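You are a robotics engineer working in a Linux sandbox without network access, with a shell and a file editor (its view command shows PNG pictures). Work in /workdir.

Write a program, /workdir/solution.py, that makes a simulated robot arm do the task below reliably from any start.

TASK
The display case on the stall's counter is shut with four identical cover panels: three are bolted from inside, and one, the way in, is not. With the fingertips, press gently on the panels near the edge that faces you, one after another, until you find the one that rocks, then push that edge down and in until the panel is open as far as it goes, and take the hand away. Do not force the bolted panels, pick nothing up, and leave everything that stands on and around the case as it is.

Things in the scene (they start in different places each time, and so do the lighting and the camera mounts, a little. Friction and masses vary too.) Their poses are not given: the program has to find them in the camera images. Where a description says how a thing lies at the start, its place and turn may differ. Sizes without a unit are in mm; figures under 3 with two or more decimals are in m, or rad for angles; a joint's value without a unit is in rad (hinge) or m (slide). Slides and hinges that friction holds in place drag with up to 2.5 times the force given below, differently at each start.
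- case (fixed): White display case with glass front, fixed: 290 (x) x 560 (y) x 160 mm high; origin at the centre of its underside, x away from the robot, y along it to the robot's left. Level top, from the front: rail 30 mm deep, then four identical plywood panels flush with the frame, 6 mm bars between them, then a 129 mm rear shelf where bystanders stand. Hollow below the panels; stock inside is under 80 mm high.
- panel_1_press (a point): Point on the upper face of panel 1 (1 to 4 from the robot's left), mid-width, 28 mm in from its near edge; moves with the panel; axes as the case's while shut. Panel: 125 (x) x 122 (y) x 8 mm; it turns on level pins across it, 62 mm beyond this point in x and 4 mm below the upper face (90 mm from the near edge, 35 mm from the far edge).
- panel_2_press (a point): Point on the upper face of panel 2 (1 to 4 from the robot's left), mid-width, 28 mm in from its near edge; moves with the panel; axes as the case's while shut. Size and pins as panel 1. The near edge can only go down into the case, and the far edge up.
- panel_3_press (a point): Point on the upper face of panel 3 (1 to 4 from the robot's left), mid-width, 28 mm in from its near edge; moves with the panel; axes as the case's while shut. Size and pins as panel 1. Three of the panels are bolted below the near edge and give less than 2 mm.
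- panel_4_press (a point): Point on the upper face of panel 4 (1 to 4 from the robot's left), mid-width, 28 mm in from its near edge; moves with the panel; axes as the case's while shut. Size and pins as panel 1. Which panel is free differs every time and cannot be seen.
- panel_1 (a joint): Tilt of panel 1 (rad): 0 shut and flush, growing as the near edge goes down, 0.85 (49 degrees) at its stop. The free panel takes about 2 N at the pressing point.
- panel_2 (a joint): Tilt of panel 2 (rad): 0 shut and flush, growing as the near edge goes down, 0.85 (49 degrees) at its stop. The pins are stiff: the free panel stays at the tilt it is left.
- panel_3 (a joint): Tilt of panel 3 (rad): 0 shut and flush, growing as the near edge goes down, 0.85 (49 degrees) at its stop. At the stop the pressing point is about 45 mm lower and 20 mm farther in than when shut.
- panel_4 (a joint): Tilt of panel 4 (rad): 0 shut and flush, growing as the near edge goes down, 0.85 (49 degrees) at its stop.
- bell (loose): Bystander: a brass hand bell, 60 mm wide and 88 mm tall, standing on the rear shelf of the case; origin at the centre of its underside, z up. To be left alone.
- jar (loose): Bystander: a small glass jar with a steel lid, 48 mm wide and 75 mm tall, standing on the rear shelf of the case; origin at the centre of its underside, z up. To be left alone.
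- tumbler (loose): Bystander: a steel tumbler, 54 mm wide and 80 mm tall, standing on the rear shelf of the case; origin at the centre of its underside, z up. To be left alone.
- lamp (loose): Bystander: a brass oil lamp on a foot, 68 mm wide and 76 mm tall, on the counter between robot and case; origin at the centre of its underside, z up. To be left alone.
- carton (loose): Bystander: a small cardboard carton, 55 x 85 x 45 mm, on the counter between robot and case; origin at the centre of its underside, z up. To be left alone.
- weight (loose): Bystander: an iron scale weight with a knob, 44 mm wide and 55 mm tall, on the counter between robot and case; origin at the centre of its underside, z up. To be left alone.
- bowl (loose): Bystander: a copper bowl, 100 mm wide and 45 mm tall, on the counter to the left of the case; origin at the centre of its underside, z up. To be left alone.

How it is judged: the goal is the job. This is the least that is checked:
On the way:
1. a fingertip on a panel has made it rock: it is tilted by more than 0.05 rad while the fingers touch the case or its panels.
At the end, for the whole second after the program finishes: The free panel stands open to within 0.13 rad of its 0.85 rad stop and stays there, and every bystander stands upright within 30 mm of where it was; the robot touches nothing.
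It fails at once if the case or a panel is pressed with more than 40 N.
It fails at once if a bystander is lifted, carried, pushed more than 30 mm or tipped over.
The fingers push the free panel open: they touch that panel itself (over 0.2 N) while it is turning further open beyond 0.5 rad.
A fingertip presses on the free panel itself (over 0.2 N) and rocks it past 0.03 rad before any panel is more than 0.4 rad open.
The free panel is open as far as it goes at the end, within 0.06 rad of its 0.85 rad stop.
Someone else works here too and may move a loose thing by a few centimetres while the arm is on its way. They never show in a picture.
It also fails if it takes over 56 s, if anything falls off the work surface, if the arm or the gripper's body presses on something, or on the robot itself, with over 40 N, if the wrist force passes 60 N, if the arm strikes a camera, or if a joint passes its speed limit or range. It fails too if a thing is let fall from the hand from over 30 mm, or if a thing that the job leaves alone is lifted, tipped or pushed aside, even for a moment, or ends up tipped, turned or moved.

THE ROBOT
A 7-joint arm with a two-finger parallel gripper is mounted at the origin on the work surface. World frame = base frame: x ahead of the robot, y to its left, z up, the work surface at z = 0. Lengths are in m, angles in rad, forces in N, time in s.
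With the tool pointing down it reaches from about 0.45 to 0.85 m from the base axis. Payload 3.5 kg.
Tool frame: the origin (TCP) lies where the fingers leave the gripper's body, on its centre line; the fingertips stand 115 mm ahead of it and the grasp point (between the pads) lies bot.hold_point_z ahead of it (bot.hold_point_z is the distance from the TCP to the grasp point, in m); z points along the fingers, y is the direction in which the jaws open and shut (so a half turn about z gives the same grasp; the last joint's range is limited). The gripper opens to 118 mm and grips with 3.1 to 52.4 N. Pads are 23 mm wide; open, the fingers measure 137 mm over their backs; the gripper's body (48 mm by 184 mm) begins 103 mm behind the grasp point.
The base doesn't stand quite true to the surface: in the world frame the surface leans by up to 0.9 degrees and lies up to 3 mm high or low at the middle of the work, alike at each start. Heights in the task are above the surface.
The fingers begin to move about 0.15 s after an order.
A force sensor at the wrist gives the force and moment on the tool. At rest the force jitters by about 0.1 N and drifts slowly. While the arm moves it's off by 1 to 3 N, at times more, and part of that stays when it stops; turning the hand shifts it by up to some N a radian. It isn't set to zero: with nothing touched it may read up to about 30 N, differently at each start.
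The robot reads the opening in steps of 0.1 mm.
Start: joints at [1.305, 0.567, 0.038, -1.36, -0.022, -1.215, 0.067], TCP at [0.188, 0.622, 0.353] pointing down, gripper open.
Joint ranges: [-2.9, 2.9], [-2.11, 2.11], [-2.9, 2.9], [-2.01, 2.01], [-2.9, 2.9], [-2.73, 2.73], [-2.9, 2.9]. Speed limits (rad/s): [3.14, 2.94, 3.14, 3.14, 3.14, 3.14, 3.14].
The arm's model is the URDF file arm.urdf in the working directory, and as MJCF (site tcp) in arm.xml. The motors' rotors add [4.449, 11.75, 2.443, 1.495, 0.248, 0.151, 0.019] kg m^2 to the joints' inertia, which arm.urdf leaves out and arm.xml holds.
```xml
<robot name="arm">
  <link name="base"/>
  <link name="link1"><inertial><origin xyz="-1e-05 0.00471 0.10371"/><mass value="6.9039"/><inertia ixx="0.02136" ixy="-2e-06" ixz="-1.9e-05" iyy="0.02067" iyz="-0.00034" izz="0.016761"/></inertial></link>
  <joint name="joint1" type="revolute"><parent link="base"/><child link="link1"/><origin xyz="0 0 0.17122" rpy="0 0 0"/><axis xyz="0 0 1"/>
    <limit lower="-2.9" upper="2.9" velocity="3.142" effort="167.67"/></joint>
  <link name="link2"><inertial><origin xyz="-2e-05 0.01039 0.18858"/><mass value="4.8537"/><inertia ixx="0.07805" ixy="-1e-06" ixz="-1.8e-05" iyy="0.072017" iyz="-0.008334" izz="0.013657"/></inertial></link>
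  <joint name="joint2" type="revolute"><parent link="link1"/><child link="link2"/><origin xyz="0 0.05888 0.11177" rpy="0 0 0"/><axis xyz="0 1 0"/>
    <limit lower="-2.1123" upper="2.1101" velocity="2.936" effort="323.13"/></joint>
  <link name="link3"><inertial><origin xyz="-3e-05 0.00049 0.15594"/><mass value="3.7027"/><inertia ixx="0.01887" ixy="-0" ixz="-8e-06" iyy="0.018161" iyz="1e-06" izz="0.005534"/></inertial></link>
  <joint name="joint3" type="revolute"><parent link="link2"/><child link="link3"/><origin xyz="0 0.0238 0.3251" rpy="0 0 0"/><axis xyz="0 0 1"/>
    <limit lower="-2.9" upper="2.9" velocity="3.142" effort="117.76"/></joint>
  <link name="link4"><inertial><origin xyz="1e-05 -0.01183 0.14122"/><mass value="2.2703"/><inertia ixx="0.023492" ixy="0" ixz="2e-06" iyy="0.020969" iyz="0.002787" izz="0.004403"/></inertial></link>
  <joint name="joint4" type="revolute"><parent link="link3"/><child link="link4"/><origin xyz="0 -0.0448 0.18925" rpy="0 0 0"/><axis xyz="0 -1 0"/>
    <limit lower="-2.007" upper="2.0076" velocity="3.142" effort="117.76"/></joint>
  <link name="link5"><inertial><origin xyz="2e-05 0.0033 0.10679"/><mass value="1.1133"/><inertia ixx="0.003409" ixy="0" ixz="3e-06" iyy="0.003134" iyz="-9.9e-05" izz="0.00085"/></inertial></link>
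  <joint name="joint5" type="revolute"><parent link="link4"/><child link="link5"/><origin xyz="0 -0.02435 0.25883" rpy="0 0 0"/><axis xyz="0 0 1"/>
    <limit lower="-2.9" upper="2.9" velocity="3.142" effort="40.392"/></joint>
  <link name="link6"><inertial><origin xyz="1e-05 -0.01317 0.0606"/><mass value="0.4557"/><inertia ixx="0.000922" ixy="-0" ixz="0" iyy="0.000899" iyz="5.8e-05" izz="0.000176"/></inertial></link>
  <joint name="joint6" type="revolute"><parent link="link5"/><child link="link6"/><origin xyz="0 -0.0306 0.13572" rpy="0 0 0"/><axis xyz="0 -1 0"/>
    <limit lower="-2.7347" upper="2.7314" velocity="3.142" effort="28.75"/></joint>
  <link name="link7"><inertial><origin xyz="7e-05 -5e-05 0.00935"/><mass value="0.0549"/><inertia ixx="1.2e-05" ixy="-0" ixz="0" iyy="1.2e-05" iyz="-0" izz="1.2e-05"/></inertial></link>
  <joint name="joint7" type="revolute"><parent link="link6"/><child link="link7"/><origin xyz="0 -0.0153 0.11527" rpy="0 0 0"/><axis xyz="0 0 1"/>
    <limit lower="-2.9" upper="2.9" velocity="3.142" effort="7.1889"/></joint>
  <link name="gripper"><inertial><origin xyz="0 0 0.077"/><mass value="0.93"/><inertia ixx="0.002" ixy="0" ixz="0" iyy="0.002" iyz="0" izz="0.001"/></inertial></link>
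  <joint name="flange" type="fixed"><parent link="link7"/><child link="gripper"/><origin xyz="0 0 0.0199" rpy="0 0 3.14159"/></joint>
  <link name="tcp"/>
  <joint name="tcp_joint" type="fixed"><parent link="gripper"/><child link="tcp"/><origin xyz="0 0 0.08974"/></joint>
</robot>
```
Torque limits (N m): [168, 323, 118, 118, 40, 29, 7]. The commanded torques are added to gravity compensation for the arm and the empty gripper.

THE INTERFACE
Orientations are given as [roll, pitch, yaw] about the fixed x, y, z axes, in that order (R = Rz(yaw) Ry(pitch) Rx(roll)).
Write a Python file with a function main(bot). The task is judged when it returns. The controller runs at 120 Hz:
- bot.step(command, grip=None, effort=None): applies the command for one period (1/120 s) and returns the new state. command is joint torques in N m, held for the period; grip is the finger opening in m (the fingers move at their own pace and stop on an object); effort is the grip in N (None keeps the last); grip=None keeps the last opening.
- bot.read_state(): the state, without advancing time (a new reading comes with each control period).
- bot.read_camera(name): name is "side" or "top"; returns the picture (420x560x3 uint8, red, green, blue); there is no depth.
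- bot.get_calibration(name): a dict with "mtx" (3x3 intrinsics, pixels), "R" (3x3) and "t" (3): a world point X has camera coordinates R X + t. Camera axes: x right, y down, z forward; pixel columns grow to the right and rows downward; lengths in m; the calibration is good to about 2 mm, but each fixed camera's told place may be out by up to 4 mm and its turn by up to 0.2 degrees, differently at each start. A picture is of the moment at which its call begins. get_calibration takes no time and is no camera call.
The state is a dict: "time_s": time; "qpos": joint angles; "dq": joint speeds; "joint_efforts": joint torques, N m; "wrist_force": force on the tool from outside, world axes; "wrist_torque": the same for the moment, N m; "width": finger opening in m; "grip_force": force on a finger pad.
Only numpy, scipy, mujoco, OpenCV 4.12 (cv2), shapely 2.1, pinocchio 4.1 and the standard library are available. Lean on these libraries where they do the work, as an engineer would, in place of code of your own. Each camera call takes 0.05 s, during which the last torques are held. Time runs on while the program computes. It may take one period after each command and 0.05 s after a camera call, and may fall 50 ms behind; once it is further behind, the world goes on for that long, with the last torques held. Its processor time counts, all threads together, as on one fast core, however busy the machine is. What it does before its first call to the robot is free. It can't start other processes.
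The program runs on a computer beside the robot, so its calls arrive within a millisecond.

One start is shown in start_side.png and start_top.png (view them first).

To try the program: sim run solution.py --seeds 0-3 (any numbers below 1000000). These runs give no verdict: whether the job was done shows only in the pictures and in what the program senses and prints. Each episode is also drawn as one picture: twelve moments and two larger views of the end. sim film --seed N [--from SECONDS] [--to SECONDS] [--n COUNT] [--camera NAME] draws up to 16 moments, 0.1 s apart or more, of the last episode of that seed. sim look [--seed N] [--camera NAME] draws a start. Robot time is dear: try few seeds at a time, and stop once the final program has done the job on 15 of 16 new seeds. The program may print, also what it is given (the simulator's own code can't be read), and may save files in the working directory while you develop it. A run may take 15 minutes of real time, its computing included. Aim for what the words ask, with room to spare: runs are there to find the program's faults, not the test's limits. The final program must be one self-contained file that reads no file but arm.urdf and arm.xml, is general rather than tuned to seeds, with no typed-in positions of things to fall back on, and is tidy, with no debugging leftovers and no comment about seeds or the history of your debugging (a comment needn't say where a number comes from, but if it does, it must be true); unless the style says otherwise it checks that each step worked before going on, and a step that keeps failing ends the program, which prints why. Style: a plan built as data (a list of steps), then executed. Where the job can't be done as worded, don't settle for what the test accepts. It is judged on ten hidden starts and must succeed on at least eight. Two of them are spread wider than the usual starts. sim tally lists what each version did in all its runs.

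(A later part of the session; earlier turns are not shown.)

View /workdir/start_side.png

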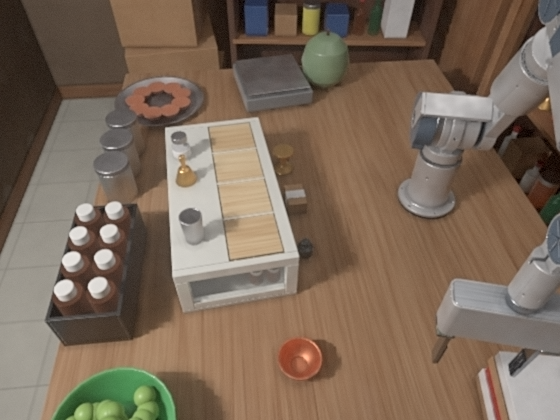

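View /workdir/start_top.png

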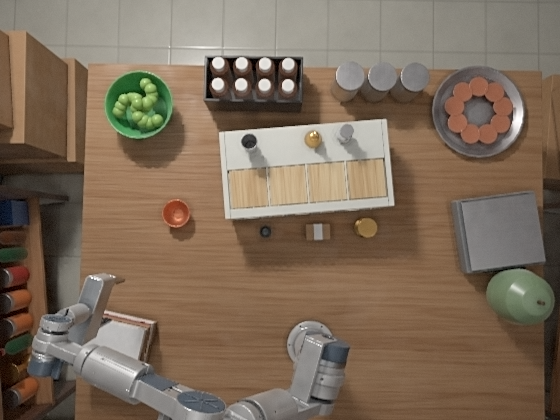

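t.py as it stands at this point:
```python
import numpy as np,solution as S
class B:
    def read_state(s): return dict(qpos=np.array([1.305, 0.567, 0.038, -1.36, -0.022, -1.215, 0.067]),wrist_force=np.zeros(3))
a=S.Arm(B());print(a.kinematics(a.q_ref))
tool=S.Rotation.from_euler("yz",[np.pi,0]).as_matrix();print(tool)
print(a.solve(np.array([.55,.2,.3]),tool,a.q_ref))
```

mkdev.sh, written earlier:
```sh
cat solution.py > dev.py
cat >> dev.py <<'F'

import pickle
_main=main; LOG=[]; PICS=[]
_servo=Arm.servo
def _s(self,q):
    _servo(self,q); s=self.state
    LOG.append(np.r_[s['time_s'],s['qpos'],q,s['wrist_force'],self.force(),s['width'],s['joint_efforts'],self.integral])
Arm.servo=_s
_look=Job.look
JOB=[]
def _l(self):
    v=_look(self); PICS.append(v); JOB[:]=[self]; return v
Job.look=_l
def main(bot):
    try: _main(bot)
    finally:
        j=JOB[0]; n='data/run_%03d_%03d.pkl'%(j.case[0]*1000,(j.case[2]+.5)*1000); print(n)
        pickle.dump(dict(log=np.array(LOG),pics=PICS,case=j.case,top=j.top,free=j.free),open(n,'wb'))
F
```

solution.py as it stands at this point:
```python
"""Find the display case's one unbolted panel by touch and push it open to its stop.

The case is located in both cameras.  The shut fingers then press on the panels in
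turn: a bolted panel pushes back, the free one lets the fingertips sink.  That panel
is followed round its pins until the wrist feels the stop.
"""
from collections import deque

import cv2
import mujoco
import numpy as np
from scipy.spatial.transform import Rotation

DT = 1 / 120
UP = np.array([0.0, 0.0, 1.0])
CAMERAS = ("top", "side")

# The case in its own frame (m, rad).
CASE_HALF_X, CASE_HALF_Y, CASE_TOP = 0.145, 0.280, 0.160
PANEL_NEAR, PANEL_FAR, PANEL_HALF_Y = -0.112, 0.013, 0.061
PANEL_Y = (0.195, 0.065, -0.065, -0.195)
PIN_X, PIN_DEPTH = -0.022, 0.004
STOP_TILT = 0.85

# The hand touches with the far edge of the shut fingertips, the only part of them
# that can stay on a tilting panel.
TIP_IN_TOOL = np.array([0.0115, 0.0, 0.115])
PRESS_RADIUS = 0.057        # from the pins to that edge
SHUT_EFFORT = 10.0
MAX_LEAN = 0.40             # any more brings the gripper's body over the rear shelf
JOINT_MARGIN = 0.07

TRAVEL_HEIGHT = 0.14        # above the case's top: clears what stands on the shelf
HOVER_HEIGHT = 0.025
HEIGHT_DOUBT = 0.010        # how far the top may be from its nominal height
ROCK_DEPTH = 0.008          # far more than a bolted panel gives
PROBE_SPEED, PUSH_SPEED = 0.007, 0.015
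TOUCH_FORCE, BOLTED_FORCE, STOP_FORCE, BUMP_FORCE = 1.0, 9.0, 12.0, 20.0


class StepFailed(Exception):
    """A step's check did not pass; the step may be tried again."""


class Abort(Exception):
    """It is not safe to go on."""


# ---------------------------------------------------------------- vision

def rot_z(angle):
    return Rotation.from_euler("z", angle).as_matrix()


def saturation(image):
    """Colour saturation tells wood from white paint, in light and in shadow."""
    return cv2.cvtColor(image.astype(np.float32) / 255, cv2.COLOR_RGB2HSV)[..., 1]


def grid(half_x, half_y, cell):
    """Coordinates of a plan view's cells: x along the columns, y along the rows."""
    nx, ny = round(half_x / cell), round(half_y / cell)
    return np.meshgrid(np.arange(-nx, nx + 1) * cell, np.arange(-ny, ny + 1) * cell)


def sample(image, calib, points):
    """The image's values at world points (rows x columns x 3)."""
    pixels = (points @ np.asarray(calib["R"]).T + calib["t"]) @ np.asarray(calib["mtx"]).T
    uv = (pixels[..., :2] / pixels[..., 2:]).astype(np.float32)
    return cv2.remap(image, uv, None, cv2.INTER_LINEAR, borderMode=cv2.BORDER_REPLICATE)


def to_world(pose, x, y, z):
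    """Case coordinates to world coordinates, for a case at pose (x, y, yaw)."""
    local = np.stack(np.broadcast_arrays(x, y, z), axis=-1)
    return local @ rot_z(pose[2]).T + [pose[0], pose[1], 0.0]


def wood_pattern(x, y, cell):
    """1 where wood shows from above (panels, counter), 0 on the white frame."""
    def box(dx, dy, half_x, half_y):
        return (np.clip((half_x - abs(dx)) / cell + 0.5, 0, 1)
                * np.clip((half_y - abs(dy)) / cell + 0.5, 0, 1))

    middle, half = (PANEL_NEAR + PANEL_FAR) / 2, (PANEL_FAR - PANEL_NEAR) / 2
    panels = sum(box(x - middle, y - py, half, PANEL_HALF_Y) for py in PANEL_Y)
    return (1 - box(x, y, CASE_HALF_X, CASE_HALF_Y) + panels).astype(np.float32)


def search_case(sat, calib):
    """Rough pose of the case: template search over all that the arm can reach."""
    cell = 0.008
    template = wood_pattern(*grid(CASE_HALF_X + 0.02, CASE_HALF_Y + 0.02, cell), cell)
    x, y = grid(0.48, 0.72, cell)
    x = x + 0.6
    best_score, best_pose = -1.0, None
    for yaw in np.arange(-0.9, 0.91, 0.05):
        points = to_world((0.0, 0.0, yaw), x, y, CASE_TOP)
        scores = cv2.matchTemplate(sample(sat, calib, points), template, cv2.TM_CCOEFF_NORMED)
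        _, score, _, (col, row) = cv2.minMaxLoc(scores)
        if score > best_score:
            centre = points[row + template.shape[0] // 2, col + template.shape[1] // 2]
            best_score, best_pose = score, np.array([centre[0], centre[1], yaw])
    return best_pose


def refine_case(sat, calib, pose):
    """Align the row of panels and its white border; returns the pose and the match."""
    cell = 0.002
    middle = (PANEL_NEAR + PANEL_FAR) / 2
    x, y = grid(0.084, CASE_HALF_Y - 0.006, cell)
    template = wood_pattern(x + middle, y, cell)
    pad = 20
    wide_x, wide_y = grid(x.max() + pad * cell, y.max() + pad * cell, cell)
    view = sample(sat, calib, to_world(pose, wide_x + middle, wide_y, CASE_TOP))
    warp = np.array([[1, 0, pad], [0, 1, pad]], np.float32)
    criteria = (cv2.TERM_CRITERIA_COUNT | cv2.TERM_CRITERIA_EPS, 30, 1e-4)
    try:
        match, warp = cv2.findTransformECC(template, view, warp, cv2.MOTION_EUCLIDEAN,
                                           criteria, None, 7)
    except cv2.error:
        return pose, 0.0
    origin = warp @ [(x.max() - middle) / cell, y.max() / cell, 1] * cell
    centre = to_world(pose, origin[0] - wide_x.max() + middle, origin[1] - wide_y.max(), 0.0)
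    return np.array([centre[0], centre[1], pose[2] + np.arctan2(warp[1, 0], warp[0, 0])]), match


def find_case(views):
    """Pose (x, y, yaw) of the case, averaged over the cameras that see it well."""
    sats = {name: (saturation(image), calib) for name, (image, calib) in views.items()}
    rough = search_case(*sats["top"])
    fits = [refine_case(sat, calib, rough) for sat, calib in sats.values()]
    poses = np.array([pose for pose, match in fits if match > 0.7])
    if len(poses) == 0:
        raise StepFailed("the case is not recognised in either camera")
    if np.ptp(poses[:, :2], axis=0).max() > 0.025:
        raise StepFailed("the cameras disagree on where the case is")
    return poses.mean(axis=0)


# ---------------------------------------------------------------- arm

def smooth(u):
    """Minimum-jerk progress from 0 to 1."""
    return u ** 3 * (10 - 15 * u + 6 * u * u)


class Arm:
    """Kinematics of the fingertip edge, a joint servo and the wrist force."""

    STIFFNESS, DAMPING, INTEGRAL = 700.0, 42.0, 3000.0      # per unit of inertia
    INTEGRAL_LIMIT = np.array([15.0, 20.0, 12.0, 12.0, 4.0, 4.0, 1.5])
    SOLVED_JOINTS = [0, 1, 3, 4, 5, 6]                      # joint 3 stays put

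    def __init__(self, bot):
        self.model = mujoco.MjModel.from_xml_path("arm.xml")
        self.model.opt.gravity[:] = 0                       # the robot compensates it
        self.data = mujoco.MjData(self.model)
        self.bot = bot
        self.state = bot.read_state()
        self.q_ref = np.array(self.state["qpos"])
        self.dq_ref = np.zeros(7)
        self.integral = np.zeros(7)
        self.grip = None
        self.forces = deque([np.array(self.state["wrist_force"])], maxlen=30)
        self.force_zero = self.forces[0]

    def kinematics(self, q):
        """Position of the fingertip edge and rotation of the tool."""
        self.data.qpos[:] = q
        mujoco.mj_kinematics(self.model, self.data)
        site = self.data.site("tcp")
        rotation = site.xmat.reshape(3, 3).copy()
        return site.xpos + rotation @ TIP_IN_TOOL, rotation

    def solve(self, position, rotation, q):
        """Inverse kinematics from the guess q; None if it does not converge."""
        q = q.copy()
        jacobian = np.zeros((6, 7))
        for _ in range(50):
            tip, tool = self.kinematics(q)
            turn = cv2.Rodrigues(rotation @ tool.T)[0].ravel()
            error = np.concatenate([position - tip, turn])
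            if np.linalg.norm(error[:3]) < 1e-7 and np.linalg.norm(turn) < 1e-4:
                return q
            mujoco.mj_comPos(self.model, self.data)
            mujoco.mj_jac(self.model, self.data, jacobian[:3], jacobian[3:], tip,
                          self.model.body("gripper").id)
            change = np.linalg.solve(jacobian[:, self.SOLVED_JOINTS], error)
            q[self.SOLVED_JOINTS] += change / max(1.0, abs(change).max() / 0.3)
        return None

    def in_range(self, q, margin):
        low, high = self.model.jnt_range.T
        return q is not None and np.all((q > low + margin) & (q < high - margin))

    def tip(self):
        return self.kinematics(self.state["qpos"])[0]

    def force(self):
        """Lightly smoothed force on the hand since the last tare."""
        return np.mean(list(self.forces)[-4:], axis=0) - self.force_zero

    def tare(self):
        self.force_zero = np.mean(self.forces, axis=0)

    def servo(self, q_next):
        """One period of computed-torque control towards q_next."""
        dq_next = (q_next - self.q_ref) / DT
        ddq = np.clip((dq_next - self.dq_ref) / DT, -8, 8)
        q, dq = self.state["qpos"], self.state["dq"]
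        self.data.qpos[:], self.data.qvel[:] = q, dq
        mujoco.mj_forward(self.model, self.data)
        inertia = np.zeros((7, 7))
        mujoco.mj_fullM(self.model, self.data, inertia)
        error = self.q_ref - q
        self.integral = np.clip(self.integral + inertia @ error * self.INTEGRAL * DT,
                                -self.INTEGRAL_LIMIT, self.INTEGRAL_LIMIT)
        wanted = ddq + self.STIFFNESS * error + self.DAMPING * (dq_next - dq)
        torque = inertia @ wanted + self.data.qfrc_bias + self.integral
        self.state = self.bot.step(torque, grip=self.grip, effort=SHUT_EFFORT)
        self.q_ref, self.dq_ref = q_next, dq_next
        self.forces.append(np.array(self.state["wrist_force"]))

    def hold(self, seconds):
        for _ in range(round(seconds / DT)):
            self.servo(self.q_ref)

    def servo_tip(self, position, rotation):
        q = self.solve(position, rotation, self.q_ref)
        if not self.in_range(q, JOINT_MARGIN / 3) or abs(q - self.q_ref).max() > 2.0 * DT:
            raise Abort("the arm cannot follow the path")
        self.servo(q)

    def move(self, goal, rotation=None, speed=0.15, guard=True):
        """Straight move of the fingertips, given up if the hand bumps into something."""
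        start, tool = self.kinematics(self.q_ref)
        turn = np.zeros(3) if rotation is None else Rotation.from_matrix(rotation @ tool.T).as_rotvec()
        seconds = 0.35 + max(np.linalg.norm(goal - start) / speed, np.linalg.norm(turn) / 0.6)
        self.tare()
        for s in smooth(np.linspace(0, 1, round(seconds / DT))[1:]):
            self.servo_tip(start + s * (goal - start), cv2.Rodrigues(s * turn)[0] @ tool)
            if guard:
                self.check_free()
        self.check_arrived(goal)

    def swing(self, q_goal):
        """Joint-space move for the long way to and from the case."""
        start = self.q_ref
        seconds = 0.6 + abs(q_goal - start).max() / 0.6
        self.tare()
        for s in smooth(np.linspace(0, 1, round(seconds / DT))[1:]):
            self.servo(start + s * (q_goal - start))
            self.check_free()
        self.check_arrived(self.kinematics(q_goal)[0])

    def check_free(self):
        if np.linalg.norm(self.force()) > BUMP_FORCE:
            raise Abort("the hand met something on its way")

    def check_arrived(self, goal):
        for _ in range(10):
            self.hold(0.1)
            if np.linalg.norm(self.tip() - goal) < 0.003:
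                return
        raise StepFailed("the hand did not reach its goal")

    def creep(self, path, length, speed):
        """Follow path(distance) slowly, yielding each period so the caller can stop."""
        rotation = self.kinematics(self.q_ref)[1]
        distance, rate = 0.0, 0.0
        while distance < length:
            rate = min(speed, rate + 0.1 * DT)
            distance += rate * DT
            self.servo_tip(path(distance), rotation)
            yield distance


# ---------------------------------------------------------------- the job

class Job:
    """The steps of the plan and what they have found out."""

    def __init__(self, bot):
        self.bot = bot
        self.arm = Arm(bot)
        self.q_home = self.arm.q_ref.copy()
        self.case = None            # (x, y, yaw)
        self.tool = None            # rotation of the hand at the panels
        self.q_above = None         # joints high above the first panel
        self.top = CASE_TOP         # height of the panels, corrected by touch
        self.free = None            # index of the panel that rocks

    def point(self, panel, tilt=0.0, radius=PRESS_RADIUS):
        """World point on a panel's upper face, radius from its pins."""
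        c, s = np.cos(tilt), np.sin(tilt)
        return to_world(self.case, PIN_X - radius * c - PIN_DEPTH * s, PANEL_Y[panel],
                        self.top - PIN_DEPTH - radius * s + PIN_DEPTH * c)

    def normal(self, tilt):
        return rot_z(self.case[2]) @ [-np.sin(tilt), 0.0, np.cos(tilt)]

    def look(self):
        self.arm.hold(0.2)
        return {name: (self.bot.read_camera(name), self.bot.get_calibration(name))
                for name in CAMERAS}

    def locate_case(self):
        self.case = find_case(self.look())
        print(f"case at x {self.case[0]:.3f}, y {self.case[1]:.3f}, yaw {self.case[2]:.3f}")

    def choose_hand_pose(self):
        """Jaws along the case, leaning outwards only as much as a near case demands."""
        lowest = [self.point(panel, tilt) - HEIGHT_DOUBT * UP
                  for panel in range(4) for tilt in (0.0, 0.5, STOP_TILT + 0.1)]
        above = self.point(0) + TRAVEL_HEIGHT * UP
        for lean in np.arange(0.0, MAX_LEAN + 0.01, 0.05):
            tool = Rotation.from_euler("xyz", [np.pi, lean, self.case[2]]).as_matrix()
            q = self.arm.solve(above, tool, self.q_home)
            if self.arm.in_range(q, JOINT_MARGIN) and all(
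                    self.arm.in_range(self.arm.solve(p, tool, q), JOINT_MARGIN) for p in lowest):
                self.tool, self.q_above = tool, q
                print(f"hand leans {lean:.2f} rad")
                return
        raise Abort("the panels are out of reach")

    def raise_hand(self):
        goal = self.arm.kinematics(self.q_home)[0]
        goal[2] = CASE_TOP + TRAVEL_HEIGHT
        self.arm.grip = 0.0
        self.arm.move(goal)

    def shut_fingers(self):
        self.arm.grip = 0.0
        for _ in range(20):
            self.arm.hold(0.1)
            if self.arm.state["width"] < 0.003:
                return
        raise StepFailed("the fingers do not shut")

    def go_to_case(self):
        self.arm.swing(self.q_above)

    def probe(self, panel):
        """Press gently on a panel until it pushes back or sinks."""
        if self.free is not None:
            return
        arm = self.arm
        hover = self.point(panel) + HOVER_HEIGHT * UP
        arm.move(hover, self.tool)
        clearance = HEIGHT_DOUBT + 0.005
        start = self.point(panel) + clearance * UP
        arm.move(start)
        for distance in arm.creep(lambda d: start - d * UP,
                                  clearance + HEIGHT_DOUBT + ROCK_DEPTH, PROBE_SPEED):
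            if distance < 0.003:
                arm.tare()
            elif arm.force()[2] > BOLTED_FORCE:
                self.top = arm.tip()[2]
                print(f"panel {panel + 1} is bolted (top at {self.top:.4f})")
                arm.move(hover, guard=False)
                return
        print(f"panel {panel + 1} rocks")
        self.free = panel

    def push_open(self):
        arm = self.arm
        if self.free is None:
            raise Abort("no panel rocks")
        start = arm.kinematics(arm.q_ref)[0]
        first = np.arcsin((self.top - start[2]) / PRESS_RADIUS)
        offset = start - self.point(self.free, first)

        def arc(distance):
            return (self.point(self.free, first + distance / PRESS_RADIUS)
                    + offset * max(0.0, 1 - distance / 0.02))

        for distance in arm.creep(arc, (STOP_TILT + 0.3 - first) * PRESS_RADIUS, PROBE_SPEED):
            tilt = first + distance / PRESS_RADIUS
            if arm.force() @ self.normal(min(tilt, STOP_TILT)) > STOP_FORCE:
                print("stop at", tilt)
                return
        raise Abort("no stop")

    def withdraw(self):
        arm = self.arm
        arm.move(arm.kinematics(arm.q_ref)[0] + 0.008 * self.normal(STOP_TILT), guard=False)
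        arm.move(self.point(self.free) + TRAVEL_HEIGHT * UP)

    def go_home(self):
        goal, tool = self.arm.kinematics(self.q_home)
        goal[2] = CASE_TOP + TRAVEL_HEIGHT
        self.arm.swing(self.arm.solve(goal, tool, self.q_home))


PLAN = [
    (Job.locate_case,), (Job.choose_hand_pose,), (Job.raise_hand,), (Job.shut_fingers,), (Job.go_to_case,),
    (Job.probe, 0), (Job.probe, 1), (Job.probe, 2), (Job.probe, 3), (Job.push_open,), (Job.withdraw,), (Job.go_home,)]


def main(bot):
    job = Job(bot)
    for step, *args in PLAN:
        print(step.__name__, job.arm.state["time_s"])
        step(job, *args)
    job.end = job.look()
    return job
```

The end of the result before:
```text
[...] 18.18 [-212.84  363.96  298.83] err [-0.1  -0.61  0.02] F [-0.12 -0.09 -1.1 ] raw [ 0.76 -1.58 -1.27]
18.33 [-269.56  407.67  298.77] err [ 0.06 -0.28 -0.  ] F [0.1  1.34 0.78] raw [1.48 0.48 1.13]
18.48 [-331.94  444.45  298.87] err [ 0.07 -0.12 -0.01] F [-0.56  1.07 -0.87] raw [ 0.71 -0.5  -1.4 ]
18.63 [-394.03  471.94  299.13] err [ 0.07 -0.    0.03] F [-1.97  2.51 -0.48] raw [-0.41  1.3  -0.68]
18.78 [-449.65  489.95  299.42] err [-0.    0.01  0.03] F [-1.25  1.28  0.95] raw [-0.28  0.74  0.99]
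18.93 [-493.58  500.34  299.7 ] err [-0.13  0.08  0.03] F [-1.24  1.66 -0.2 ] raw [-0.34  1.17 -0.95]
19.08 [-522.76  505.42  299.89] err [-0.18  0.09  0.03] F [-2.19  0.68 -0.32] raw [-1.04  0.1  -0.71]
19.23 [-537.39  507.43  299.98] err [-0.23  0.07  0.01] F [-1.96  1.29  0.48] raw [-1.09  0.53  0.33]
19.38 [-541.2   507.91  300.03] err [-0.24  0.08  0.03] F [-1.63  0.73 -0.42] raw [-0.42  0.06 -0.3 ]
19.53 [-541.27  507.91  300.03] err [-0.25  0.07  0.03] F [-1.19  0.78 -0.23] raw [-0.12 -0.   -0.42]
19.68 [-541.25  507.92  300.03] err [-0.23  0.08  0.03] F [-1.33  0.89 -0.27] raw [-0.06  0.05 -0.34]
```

```bash
cd /workdir; cat > fr.py <<'E'
import sys,pickle,numpy as np,mujoco
from scipy.signal import savgol_filter as sg
np.set_printoptions(precision=2,suppress=True,linewidth=200)
m=mujoco.MjModel.from_xml_path('arm.xml');D=mujoco.MjData(m)
for f in sys.argv[1:]:
  L=pickle.load(open(f,'rb'))['log'][30:]
  q=L[:,1:8];v=sg(q,15,3,1,1/120,axis=0);a=sg(q,15,3,2,1/120,axis=0);r=[]
  for i in range(len(q)):
    D.qpos[:]=q[i];D.qvel[:]=v[i];D.qacc[:]=a[i];mujoco.mj_inverse(m,D);r.append(L[i,22:29]-D.qfrc_inverse)
  r=np.array(r)
  for j in range(7):
    k=abs(v[:,j])>.01
    if k.sum()<20: print(j,'few');continue
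    A=np.c_[np.sign(v[k,j]),v[k,j],np.ones(k.sum())];x=np.linalg.lstsq(A,r[k,j],rcond=None)[0];print(j,k.sum(),x,(A@x-r[k,j]).std().round(2))
  print(np.diff(L[:,0]).max(), L[:,29:].min(0),L[:,29:].max(0), abs(L[:,1:8]-np.roll(L[:,8:15],0,0))[:].max(0)*1e3)
E
python3 fr.py data/run_536_168.pkl; for s in $(seq 100 139); do sim look --seed $s --camera top >/dev/null; done; ls pics | head -60
```

```text
0 597 [ 8.87  8.04 -0.02] 0.61
1 1378 [17.01 10.87 -0.19] 0.87
2 few
3 867 [7.96 3.69 0.07] 0.25
4 486 [ 2.06  0.35 -0.02] 0.08
5 1500 [1.73 0.68 0.04] 0.2
6 676 [ 0.42  0.2  -0.  ] 0.03
0.00840000000000174 [-15.   -19.35  -1.36  -9.44  -3.13  -2.04  -0.56] [15.   18.53  4.22  9.6   2.36  2.85  0.56] [ 3.51  2.94  0.15  9.11  4.11 18.27 40.84]
film_8_0.png
g.png
look_1.png
look_10.png
look_11.png
look_12.png
look_13.png
look_14.png
look_15.png
look_16.png
look_17.png
look_18.png
look_19.png
look_2.png
look_20.png
look_21.png
look_22.png
look_23.png
look_24.png
look_25.png
look_26.png
look_27.png
look_28.png
look_29.png
look_3.png
look_30.png
look_31.png
look_32.png
look_33.png
look_34.png
look_35.png
look_36.png
look_37.png
look_38.png
look_39.png
look_4.png
look_40.png
look_41.png
look_42.png
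look_43.png
look_5.png
look_6.png
look_7.png
look_8.png
look_9.png
r0.png
r1.png
```

```bash
cd /workdir; cat > surv.py <<'E'
import pickle,glob,numpy as np,cv2,solution as S
class B:
    def read_state(s): return dict(qpos=np.array([1.305, 0.567, 0.038, -1.36, -0.022, -1.215, 0.067]),wrist_force=np.zeros(3))
c=pickle.load(open('data/g_17c7c0.pkl','rb'))['top'][1];ims=[]
for i in range(4,44):
    im=cv2.imread(f'pics/look_{i}.png');ims.append(im[60:290,170:450]);s=S.saturation(im[...,::-1].copy())
    p,m=S.refine_case(s,c,S.search_case(s,c));print(i,p.round(3),round(m,2),end=' ')
    j=S.Job(B());j.case=p
    try:j.choose_hand_pose()
    except S.Abort as e:print(e)
cv2.imwrite('pics/all.png',np.vstack([np.hstack(ims[k:k+8]) for k in range(0,40,8)]))
E
python3 surv.py
```

View /workdir/pics/all.png

```text
4 [ 0.612  0.006 -0.02 ] 0.95 hand leans 0.00 rad
5 [ 0.599 -0.024 -0.265] 0.91 hand leans 0.00 rad
6 [0.686 0.    0.138] 0.95 hand leans 0.00 rad
7 [ 0.636 -0.051 -0.087] 0.93 hand leans 0.00 rad
8 [0.608 0.105 0.284] 0.94 hand leans 0.00 rad
9 [0.585 0.182 0.288] 0.94 hand leans 0.00 rad
10 [ 0.621 -0.071  0.035] 0.94 hand leans 0.00 rad
11 [ 0.634 -0.025 -0.197] 0.96 hand leans 0.00 rad
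12 [ 0.535 -0.044 -0.429] 0.94 hand leans 0.25 rad
13 [0.557 0.133 0.439] 0.94 hand leans 0.10 rad
14 [0.568 0.099 0.293] 0.94 hand leans 0.05 rad
15 [ 0.54  -0.059 -0.197] 0.96 hand leans 0.15 rad
16 [ 0.624 -0.017 -0.129] 0.94 hand leans 0.00 rad
17 [ 0.624 -0.078 -0.089] 0.96 hand leans 0.00 rad
18 [ 0.638 -0.076 -0.187] 0.91 hand leans 0.00 rad
19 [ 0.56  -0.073 -0.055] 0.92 hand leans 0.10 rad
20 [ 0.566 -0.054  0.099] 0.91 hand leans 0.10 rad
21 [ 0.635 -0.159  0.009] 0.94 hand leans 0.00 rad
22 [ 0.606  0.024 -0.22 ] 0.93 hand leans 0.00 rad
23 [ 0.666 -0.066  0.012] 0.92 hand leans 0.00 rad
24 [ 0.576 -0.089  0.028] 0.97 hand leans 0.05 rad
25 [ 0.589 -0.034  0.288] 0.93 hand leans 0.10 rad
26 [ 0.652 -0.003  0.191] 0.96 hand leans 0.00 rad
27 [ 0.649 -0.011  0.047] 0.96 hand leans 0.00 rad
28 [0.55  0.142 0.16 ] 0.95 hand leans 0.05 rad
29 [ 0.589  0.088 -0.266] 0.93 hand leans 0.15 rad
30 [ 0.608 -0.009 -0.091] 0.95 hand leans 0.00 rad
31 [ 0.61  -0.093 -0.112] 0.95 hand leans 0.00 rad
32 [0.671 0.04  0.224] 0.95 hand leans 0.00 rad
33 [ 0.548 -0.121  0.205] 0.94 hand leans 0.25 rad
34 [ 0.589 -0.031  0.146] 0.94 hand leans 0.05 rad
35 [0.593 0.044 0.061] 0.94 hand leans 0.00 rad
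36 [0.515 0.008 0.325] 0.93 hand leans 0.30 rad
37 [0.602 0.033 0.389] 0.95 hand leans 0.05 rad
38 [ 0.629 -0.002  0.032] 0.94 hand leans 0.00 rad
39 [ 0.611 -0.044  0.351] 0.95 hand leans 0.10 rad
40 [ 0.632 -0.083  0.271] 0.92 hand leans 0.00 rad
41 [ 0.607 -0.173  0.113] 0.94 hand leans 0.00 rad
42 [0.525 0.086 0.286] 0.96 hand leans 0.20 rad
43 [ 0.533 -0.009 -0.074] 0.96 hand leans 0.15 rad
```

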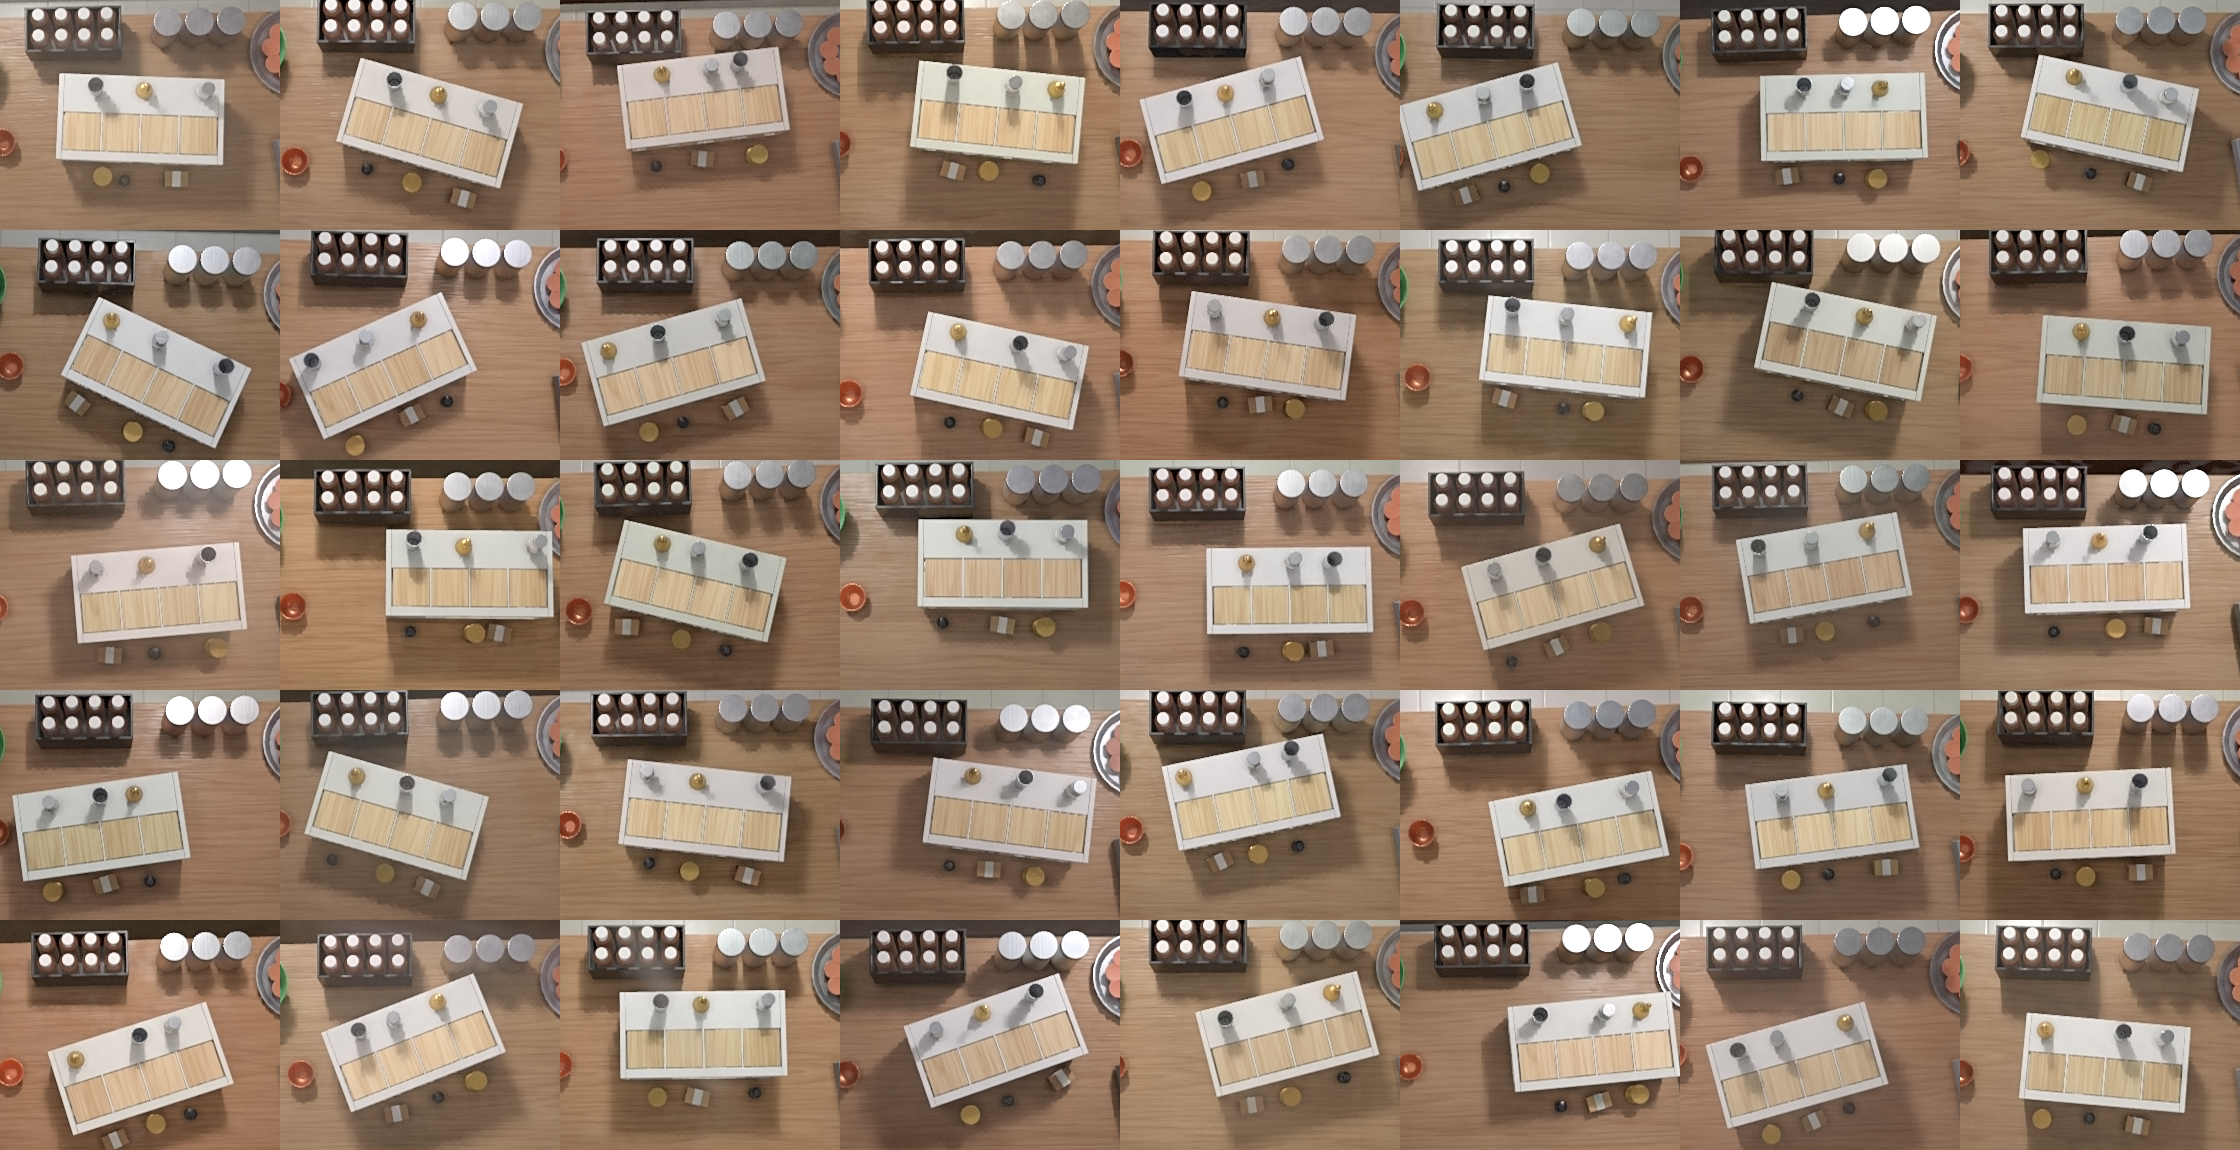

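```bash
cd /workdir; cat > ed.py <<'E'
s=open('solution.py').read()
def rep(a,b):
    global s
    assert s.count(a)==1,a
    s=s.replace(a,b)
rep("from collections import deque\n","from collections import Counter, deque, namedtuple\n")
a=s.index("PRESS_RADIUS = ");b=s.index("class StepFailed")
s=s[:a]+'''PRESS_RADIUS = 0.057        # from the pins to that edge
INNER_RADIUS = 0.050        # for a second round, in case the fingers met the front rail
SHUT_EFFORT = 10.0
MAX_LEAN = 0.50             # any more brings the gripper's body well over the rear shelf
JOINT_MARGIN = 0.06

TRAVEL_HEIGHT = 0.14        # above the case's top: clears what stands on the shelf
HOVER_HEIGHT = 0.025
HEIGHT_DOUBT = 0.009        # how far the top may be from where it is expected
RUN_UP = 0.005              # free travel before a touch, to tare the sensor in motion
ROCK_DEPTH = 0.008          # far more than a bolted panel gives
CREEP_SPEED = 0.007
TILT_DOUBT = 0.17           # of a tilt worked out from the fingertips or the pictures

# Forces (N).  The free panel drags with up to about 6 N where it is pressed.
TOUCH_FORCE, BOLTED_FORCE, STOP_FORCE, BUMP_FORCE = 0.8, 8.5, 11.0, 20.0


'''+s[b:]
rep('''def wood_pattern(''','''def panel_point(pose, panel, tilt, radius, across=0.0, top=CASE_TOP):
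    """World point on a panel's upper face, radius from its pins towards the near edge."""
    c, s = np.cos(tilt), np.sin(tilt)
    return to_world(pose, PIN_X - radius * c - PIN_DEPTH * s, PANEL_Y[panel] + across,
                    top - PIN_DEPTH - radius * s + PIN_DEPTH * c)


def wood_pattern(''')
rep('''def find_case(views):
    """Pose (x, y, yaw) of the case, averaged over the cameras that see it well."""''','''def find_case(views):
    """Pose (x, y, yaw) of the case as told by each camera that sees it well."""''')
a=s.index("    fits = [refine_case");b=s.index("# ---------------------------------------------------------------- arm")
s=s[:a]+'''    fits = {name: refine_case(sat, calib, rough) for name, (sat, calib) in sats.items()}
    poses = {name: pose for name, (pose, match) in fits.items() if match > 0.7}
    if not poses:
        raise StepFailed("the case is not recognised in either camera")
    if np.ptp(list(poses.values()), axis=0)[:2].max() > 0.03:
        raise StepFailed("the cameras disagree on where the case is")
    return poses


def measure_tilt(views, poses, panel):
    """The tilt at which a panel's outline falls best on edges in the pictures."""
    near, far, half, step = PIN_X - PANEL_NEAR, PIN_X - PANEL_FAR, PANEL_HALF_Y, 0.004
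    along, across = np.linspace(far + 0.006, near - 0.006, 24), np.linspace(-0.05, 0.05, 24)
    # Each edge: its radii, its offsets across the panel, and the outward step in both.
    edges = [(near, across, step, 0), (far, across, -step, 0),
             (along, half, 0, step), (along, -half, 0, -step)]
    tilts = np.arange(0.0, 1.1, 0.01)[:, None]
    score = np.zeros(len(tilts))
    for name, pose in poses.items():
        image, calib = views[name]
        wood = image[..., 0].astype(np.float32) - image[..., 2]
        for radius, offset, d_radius, d_offset in edges:
            inside, outside = (
                sample(wood, calib, panel_point(pose, panel, tilts, radius + k * d_radius,
                                                offset + k * d_offset)) for k in (-1, 1))
            score += (inside - outside).mean(axis=1)
    return tilts[score.argmax(), 0]


'''+s[b:]
rep('''    INTEGRAL_LIMIT = np.array([15.0, 20.0, 12.0, 12.0, 4.0, 4.0, 1.5])
''','''    INTEGRAL_LIMIT = np.array([20.0, 25.0, 15.0, 15.0, 5.0, 5.0, 1.5])
    DRY_FRICTION = np.array([8.0, 15.0, 0.0, 7.0, 1.8, 1.5, 0.38])
    VISCOUS_FRICTION = np.array([8.0, 10.0, 0.0, 3.7, 0.4, 0.6, 0.2])
''')
rep('''        torque = inertia @ wanted + self.data.qfrc_bias + self.integral
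''','''        friction = self.DRY_FRICTION * np.tanh(dq_next / 0.003) + self.VISCOUS_FRICTION * dq_next
        torque = inertia @ wanted + self.data.qfrc_bias + friction + self.integral
''')
rep('''    def force(self):''','''    def aim(self):
        """Where the fingertip edge is told to be."""
        return self.kinematics(self.q_ref)[0]

    def force(self):''')
rep("def creep(self, path, length, speed):","def creep(self, path, length):")
rep("min(speed, rate","min(CREEP_SPEED, rate")
a=s.index("class Job:")
s=s[:a]+'''class Job:
    """The steps of the plan and what they have found out."""

    def __init__(self, bot):
        self.bot = bot
        self.arm = Arm(bot)
        self.q_parked = None        # joints above the start, out of both cameras' way
        self.q_above = None         # joints high above the first panel
        self.tool = None            # rotation of the hand at the panels
        self.seen = None            # pose of the case according to each camera
        self.case = None            # their mean
        self.top = CASE_TOP         # height of the panels, corrected by touch
        self.free = None            # index of the panel that rocks

    def point(self, panel, tilt=0.0, radius=PRESS_RADIUS):
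        return panel_point(self.case, panel, tilt, radius, top=self.top)

    def normal(self, tilt):
        return rot_z(self.case[2]) @ [-np.sin(tilt), 0.0, np.cos(tilt)]

    def tilt_under(self, tip):
        """Tilt of a panel whose upper face passes through the given point."""
        x, _, z = (tip - to_world(self.case, PIN_X, 0.0, self.top - PIN_DEPTH)) @ rot_z(self.case[2])
        return np.arctan2(-z, -x) + np.arcsin(PIN_DEPTH / np.hypot(x, z))

    def look(self):
        self.arm.hold(0.2)
        return {name: (self.bot.read_camera(name), self.bot.get_calibration(name))
                for name in CAMERAS}

    def locate_case(self):
        self.seen = find_case(self.look())
        self.case = np.mean(list(self.seen.values()), axis=0)
        print("case at x {:.3f}, y {:.3f}, yaw {:.3f}".format(*self.case))

    def choose_hand_pose(self):
        """Jaws along the case, leaning outwards only as much as a near case demands."""
        arm = self.arm
        lowest = [self.point(panel, tilt) - HEIGHT_DOUBT * UP
                  for panel in range(len(PANEL_Y)) for tilt in (0.0, 0.5, STOP_TILT + 0.1)]
        above = self.point(0) + TRAVEL_HEIGHT * UP
        for lean in np.arange(0.0, MAX_LEAN + 0.01, 0.05):
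            tool = Rotation.from_euler("xyz", [np.pi, lean, self.case[2]]).as_matrix()
            q = arm.solve(above, tool, arm.q_ref)
            if arm.in_range(q, JOINT_MARGIN) and all(
                    arm.in_range(arm.solve(p, tool, q), JOINT_MARGIN) for p in lowest):
                self.tool, self.q_above = tool, q
                print(f"the hand leans {lean:.2f} rad")
                return
        raise Abort("the panels are out of reach")

    def raise_hand(self):
        self.arm.move(np.append(self.arm.aim()[:2], CASE_TOP + TRAVEL_HEIGHT))
        self.q_parked = self.arm.q_ref

    def shut_fingers(self):
        self.arm.grip = 0.0
        for _ in range(25):
            self.arm.hold(0.1)
            if self.arm.state["width"] < 0.003:
                return
        raise StepFailed("the fingers do not shut")

    def go_to_case(self):
        self.arm.swing(self.q_above)

    def probe(self, panel, radius):
        """Press gently on a panel until it pushes back or sinks, unless one has rocked."""
        if self.free is not None:
            return
        arm = self.arm
        spot = self.point(panel, radius=radius)
        start = spot + (HEIGHT_DOUBT + RUN_UP) * UP
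        arm.move(spot + HOVER_HEIGHT * UP, self.tool)
        arm.move(start)
        felt = []
        for distance in arm.creep(lambda d: start - d * UP, RUN_UP + 2 * HEIGHT_DOUBT + ROCK_DEPTH):
            if distance < RUN_UP / 2:
                arm.tare()
            felt.append(arm.force()[2])
            if felt[-1] > BOLTED_FORCE:
                height = arm.tip()[2]
                arm.move(spot + HOVER_HEIGHT * UP, guard=False)
                if abs(height - CASE_TOP) > 1.5 * HEIGHT_DOUBT:
                    raise StepFailed(f"panel {panel + 1} resists at the wrong height, {height:.3f} m")
                self.top = height
                print(f"panel {panel + 1} is bolted")
                return
        # The panel's drag has been felt for as far as it has sunk.
        drag = np.median(felt[-round(ROCK_DEPTH / (CREEP_SPEED * DT)):])
        if drag > TOUCH_FORCE:
            self.top = arm.tip()[2] + np.sum(np.array(felt) > drag / 2) * CREEP_SPEED * DT
        self.free = panel
        print(f"panel {panel + 1} rocks under {drag:.1f} N")

    def push_open(self):
        """Follow the free panel round its pins until it stands against its stop."""
        if self.free is None:
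            raise Abort("none of the panels rocks")
        arm = self.arm
        if arm.aim()[2] > self.top:
            arm.move(self.point(self.free) + HOVER_HEIGHT * UP, self.tool)
            arm.move(self.point(self.free) + RUN_UP * UP)
            arm.tare()
        first = self.tilt_under(arm.aim())
        offset = arm.aim() - self.point(self.free, first)

        def arc(distance):
            return (self.point(self.free, first + distance / PRESS_RADIUS)
                    + offset * max(0.0, 1 - distance / 0.025))

        stopped = False
        for _ in arm.creep(arc, (STOP_TILT + 1.5 * TILT_DOUBT - first) * PRESS_RADIUS):
            tilt = self.tilt_under(arm.tip())
            stopped = arm.force() @ self.normal(min(tilt, STOP_TILT)) > STOP_FORCE
            if stopped:
                break
        arm.move(arm.aim() + 0.008 * self.normal(min(tilt, STOP_TILT)), guard=False)
        if not stopped or tilt < STOP_TILT - TILT_DOUBT:
            self.lift_out()
            raise StepFailed(f"the panel jams at {tilt:.2f} rad" if stopped else "no stop is felt")
        print(f"the stop is felt at {tilt:.2f} rad")

    def lift_out(self):
        self.arm.move(self.point(self.free) + TRAVEL_HEIGHT * UP)

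    def park(self):
        self.arm.swing(self.q_parked)

    def check_open(self):
        tilt = measure_tilt(self.look(), self.seen, self.free)
        if tilt < STOP_TILT - TILT_DOUBT:
            raise StepFailed(f"the pictures show the panel at only {tilt:.2f} rad")
        print(f"the pictures show panel {self.free + 1} open at {tilt:.2f} rad")


# A step that fails is tried again, from the step named in retry_from if there is one.
Step = namedtuple("Step", "name action args retry_from", defaults=((), None))
ATTEMPTS = 2

PLAN = [
    Step("locate the case", Job.locate_case),
    Step("choose the hand's pose", Job.choose_hand_pose),
    Step("raise the hand", Job.raise_hand),
    Step("shut the fingers", Job.shut_fingers),
    Step("go to the case", Job.go_to_case),
    *[Step(f"press panel {panel + 1}", Job.probe, (panel, PRESS_RADIUS)) for panel in (0, 1, 2, 3)],
    *[Step(f"press panel {panel + 1} farther in", Job.probe, (panel, INNER_RADIUS))
      for panel in (3, 2, 1, 0)],
    Step("push the free panel open", Job.push_open),
    Step("lift the hand out", Job.lift_out),
    Step("take the hand away", Job.park),
    Step("check that the panel stands open", Job.check_open, retry_from="go to the case"),
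]


def execute(plan, job):
    names = [step.name for step in plan]
    failures = Counter()
    index = 0
    while index < len(plan):
        step = plan[index]
        try:
            step.action(job, *step.args)
            index += 1
        except (StepFailed, Abort) as reason:
            failures[step.name] += 1
            if isinstance(reason, Abort) or failures[step.name] == ATTEMPTS:
                print(f"giving up at '{step.name}': {reason}")
                return
            print(f"trying '{step.name}' again: {reason}")
            index = names.index(step.retry_from or step.name)
    print("done")


def main(bot):
    job = Job(bot)
    execute(PLAN, job)
    job.arm.hold(0.3)
'''
open('solution.py','w').write(s)
E
python3 ed.py; cat > t.py <<'E'
import pickle,sys,solution as S
for f in sys.argv[1:]:
    d=pickle.load(open(f,'rb'));p=S.find_case(d['pics'][0])
    print(f,d['free'],round(d['top'],4),[[float(round(S.measure_tilt(v,p,k),2)) for k in range(4)] for v in (d['pics'][0],d['pics'][-1])],[float(S.measure_tilt(d['pics'][-1],{n:p[n]},d['free']).round(2)) for n in p])
E
python3 t.py data/run*.pkl; sh mkdev.sh; sim run dev.py --seeds 1-3
```

```text
data/run_536_168.pkl 0 0.16 [[0.01, 0.0, 0.01, 0.01], [0.12, 0.01, 0.01, 0.01]] [0.33, 0.1]
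seed 1: ran (56.67 s, 0.06 s of it while the program computed)
  peaks (forces smoothed over 0.04 s; joint_speed as a share of its limit): {'wrist_N': 11.7, 'joint_speed': 0.29}
  printed:
    case at x 0.571, y 0.019, yaw 0.178
    the hand leans 0.05 rad
    panel 1 is bolted
    panel 2 is bolted
    panel 3 is bolted
    panel 4 rocks under 3.3 N
    the stop is felt at 0.89 rad
    trying 'check that the panel stands open' again: the pictures show the panel at only 0.38 rad
    the stop is felt at 0.89 rad
    giving up at 'check that the panel stands open': the pictures show the panel at only 0.38 rad
    data/run_570_678.pkl
seed 2: ran (36.83 s, 0.05 s of it while the program computed)
  peaks (forces smoothed over 0.04 s; joint_speed as a share of its limit): {'wrist_N': 11.81, 'joint_speed': 0.26}
  printed:
    case at x 0.636, y 0.034, yaw -0.128
    the hand leans 0.00 rad
    panel 1 rocks under 2.9 N
    the stop is felt at 0.80 rad
    trying 'check that the panel stands open' again: the pictures show the panel at only 0.10 rad
    the stop is felt at 0.80 rad
    giving up at 'check that the panel stands open': the pictures show the panel at only 0.15 rad
    data/run_636_371.pkl
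seed 3: ran (44.39 s, 0.05 s of it while the program computed)
  peaks (forces smoothed over 0.04 s; joint_speed as a share of its limit): {'wrist_N': 11.56, 'joint_speed': 0.28}
  printed:
    case at x 0.571, y -0.031, yaw -0.163
    the hand leans 0.05 rad
    panel 1 is bolted
    panel 2 rocks under 2.2 N
    the stop is felt at 0.86 rad
    trying 'check that the panel stands open' again: the pictures show the panel at only 0.42 rad
    the stop is felt at 0.86 rad
    giving up at 'check that the panel stands open': the pictures show the panel at only 0.41 rad
    data/run_570_336.pkl
seed 1 drawn, picture: /workdir/pics/film_11_1.png
seed 2 drawn, picture: /workdir/pics/film_11_2.png
seed 3 drawn, picture: /workdir/pics/film_11_3.png
3 run
```

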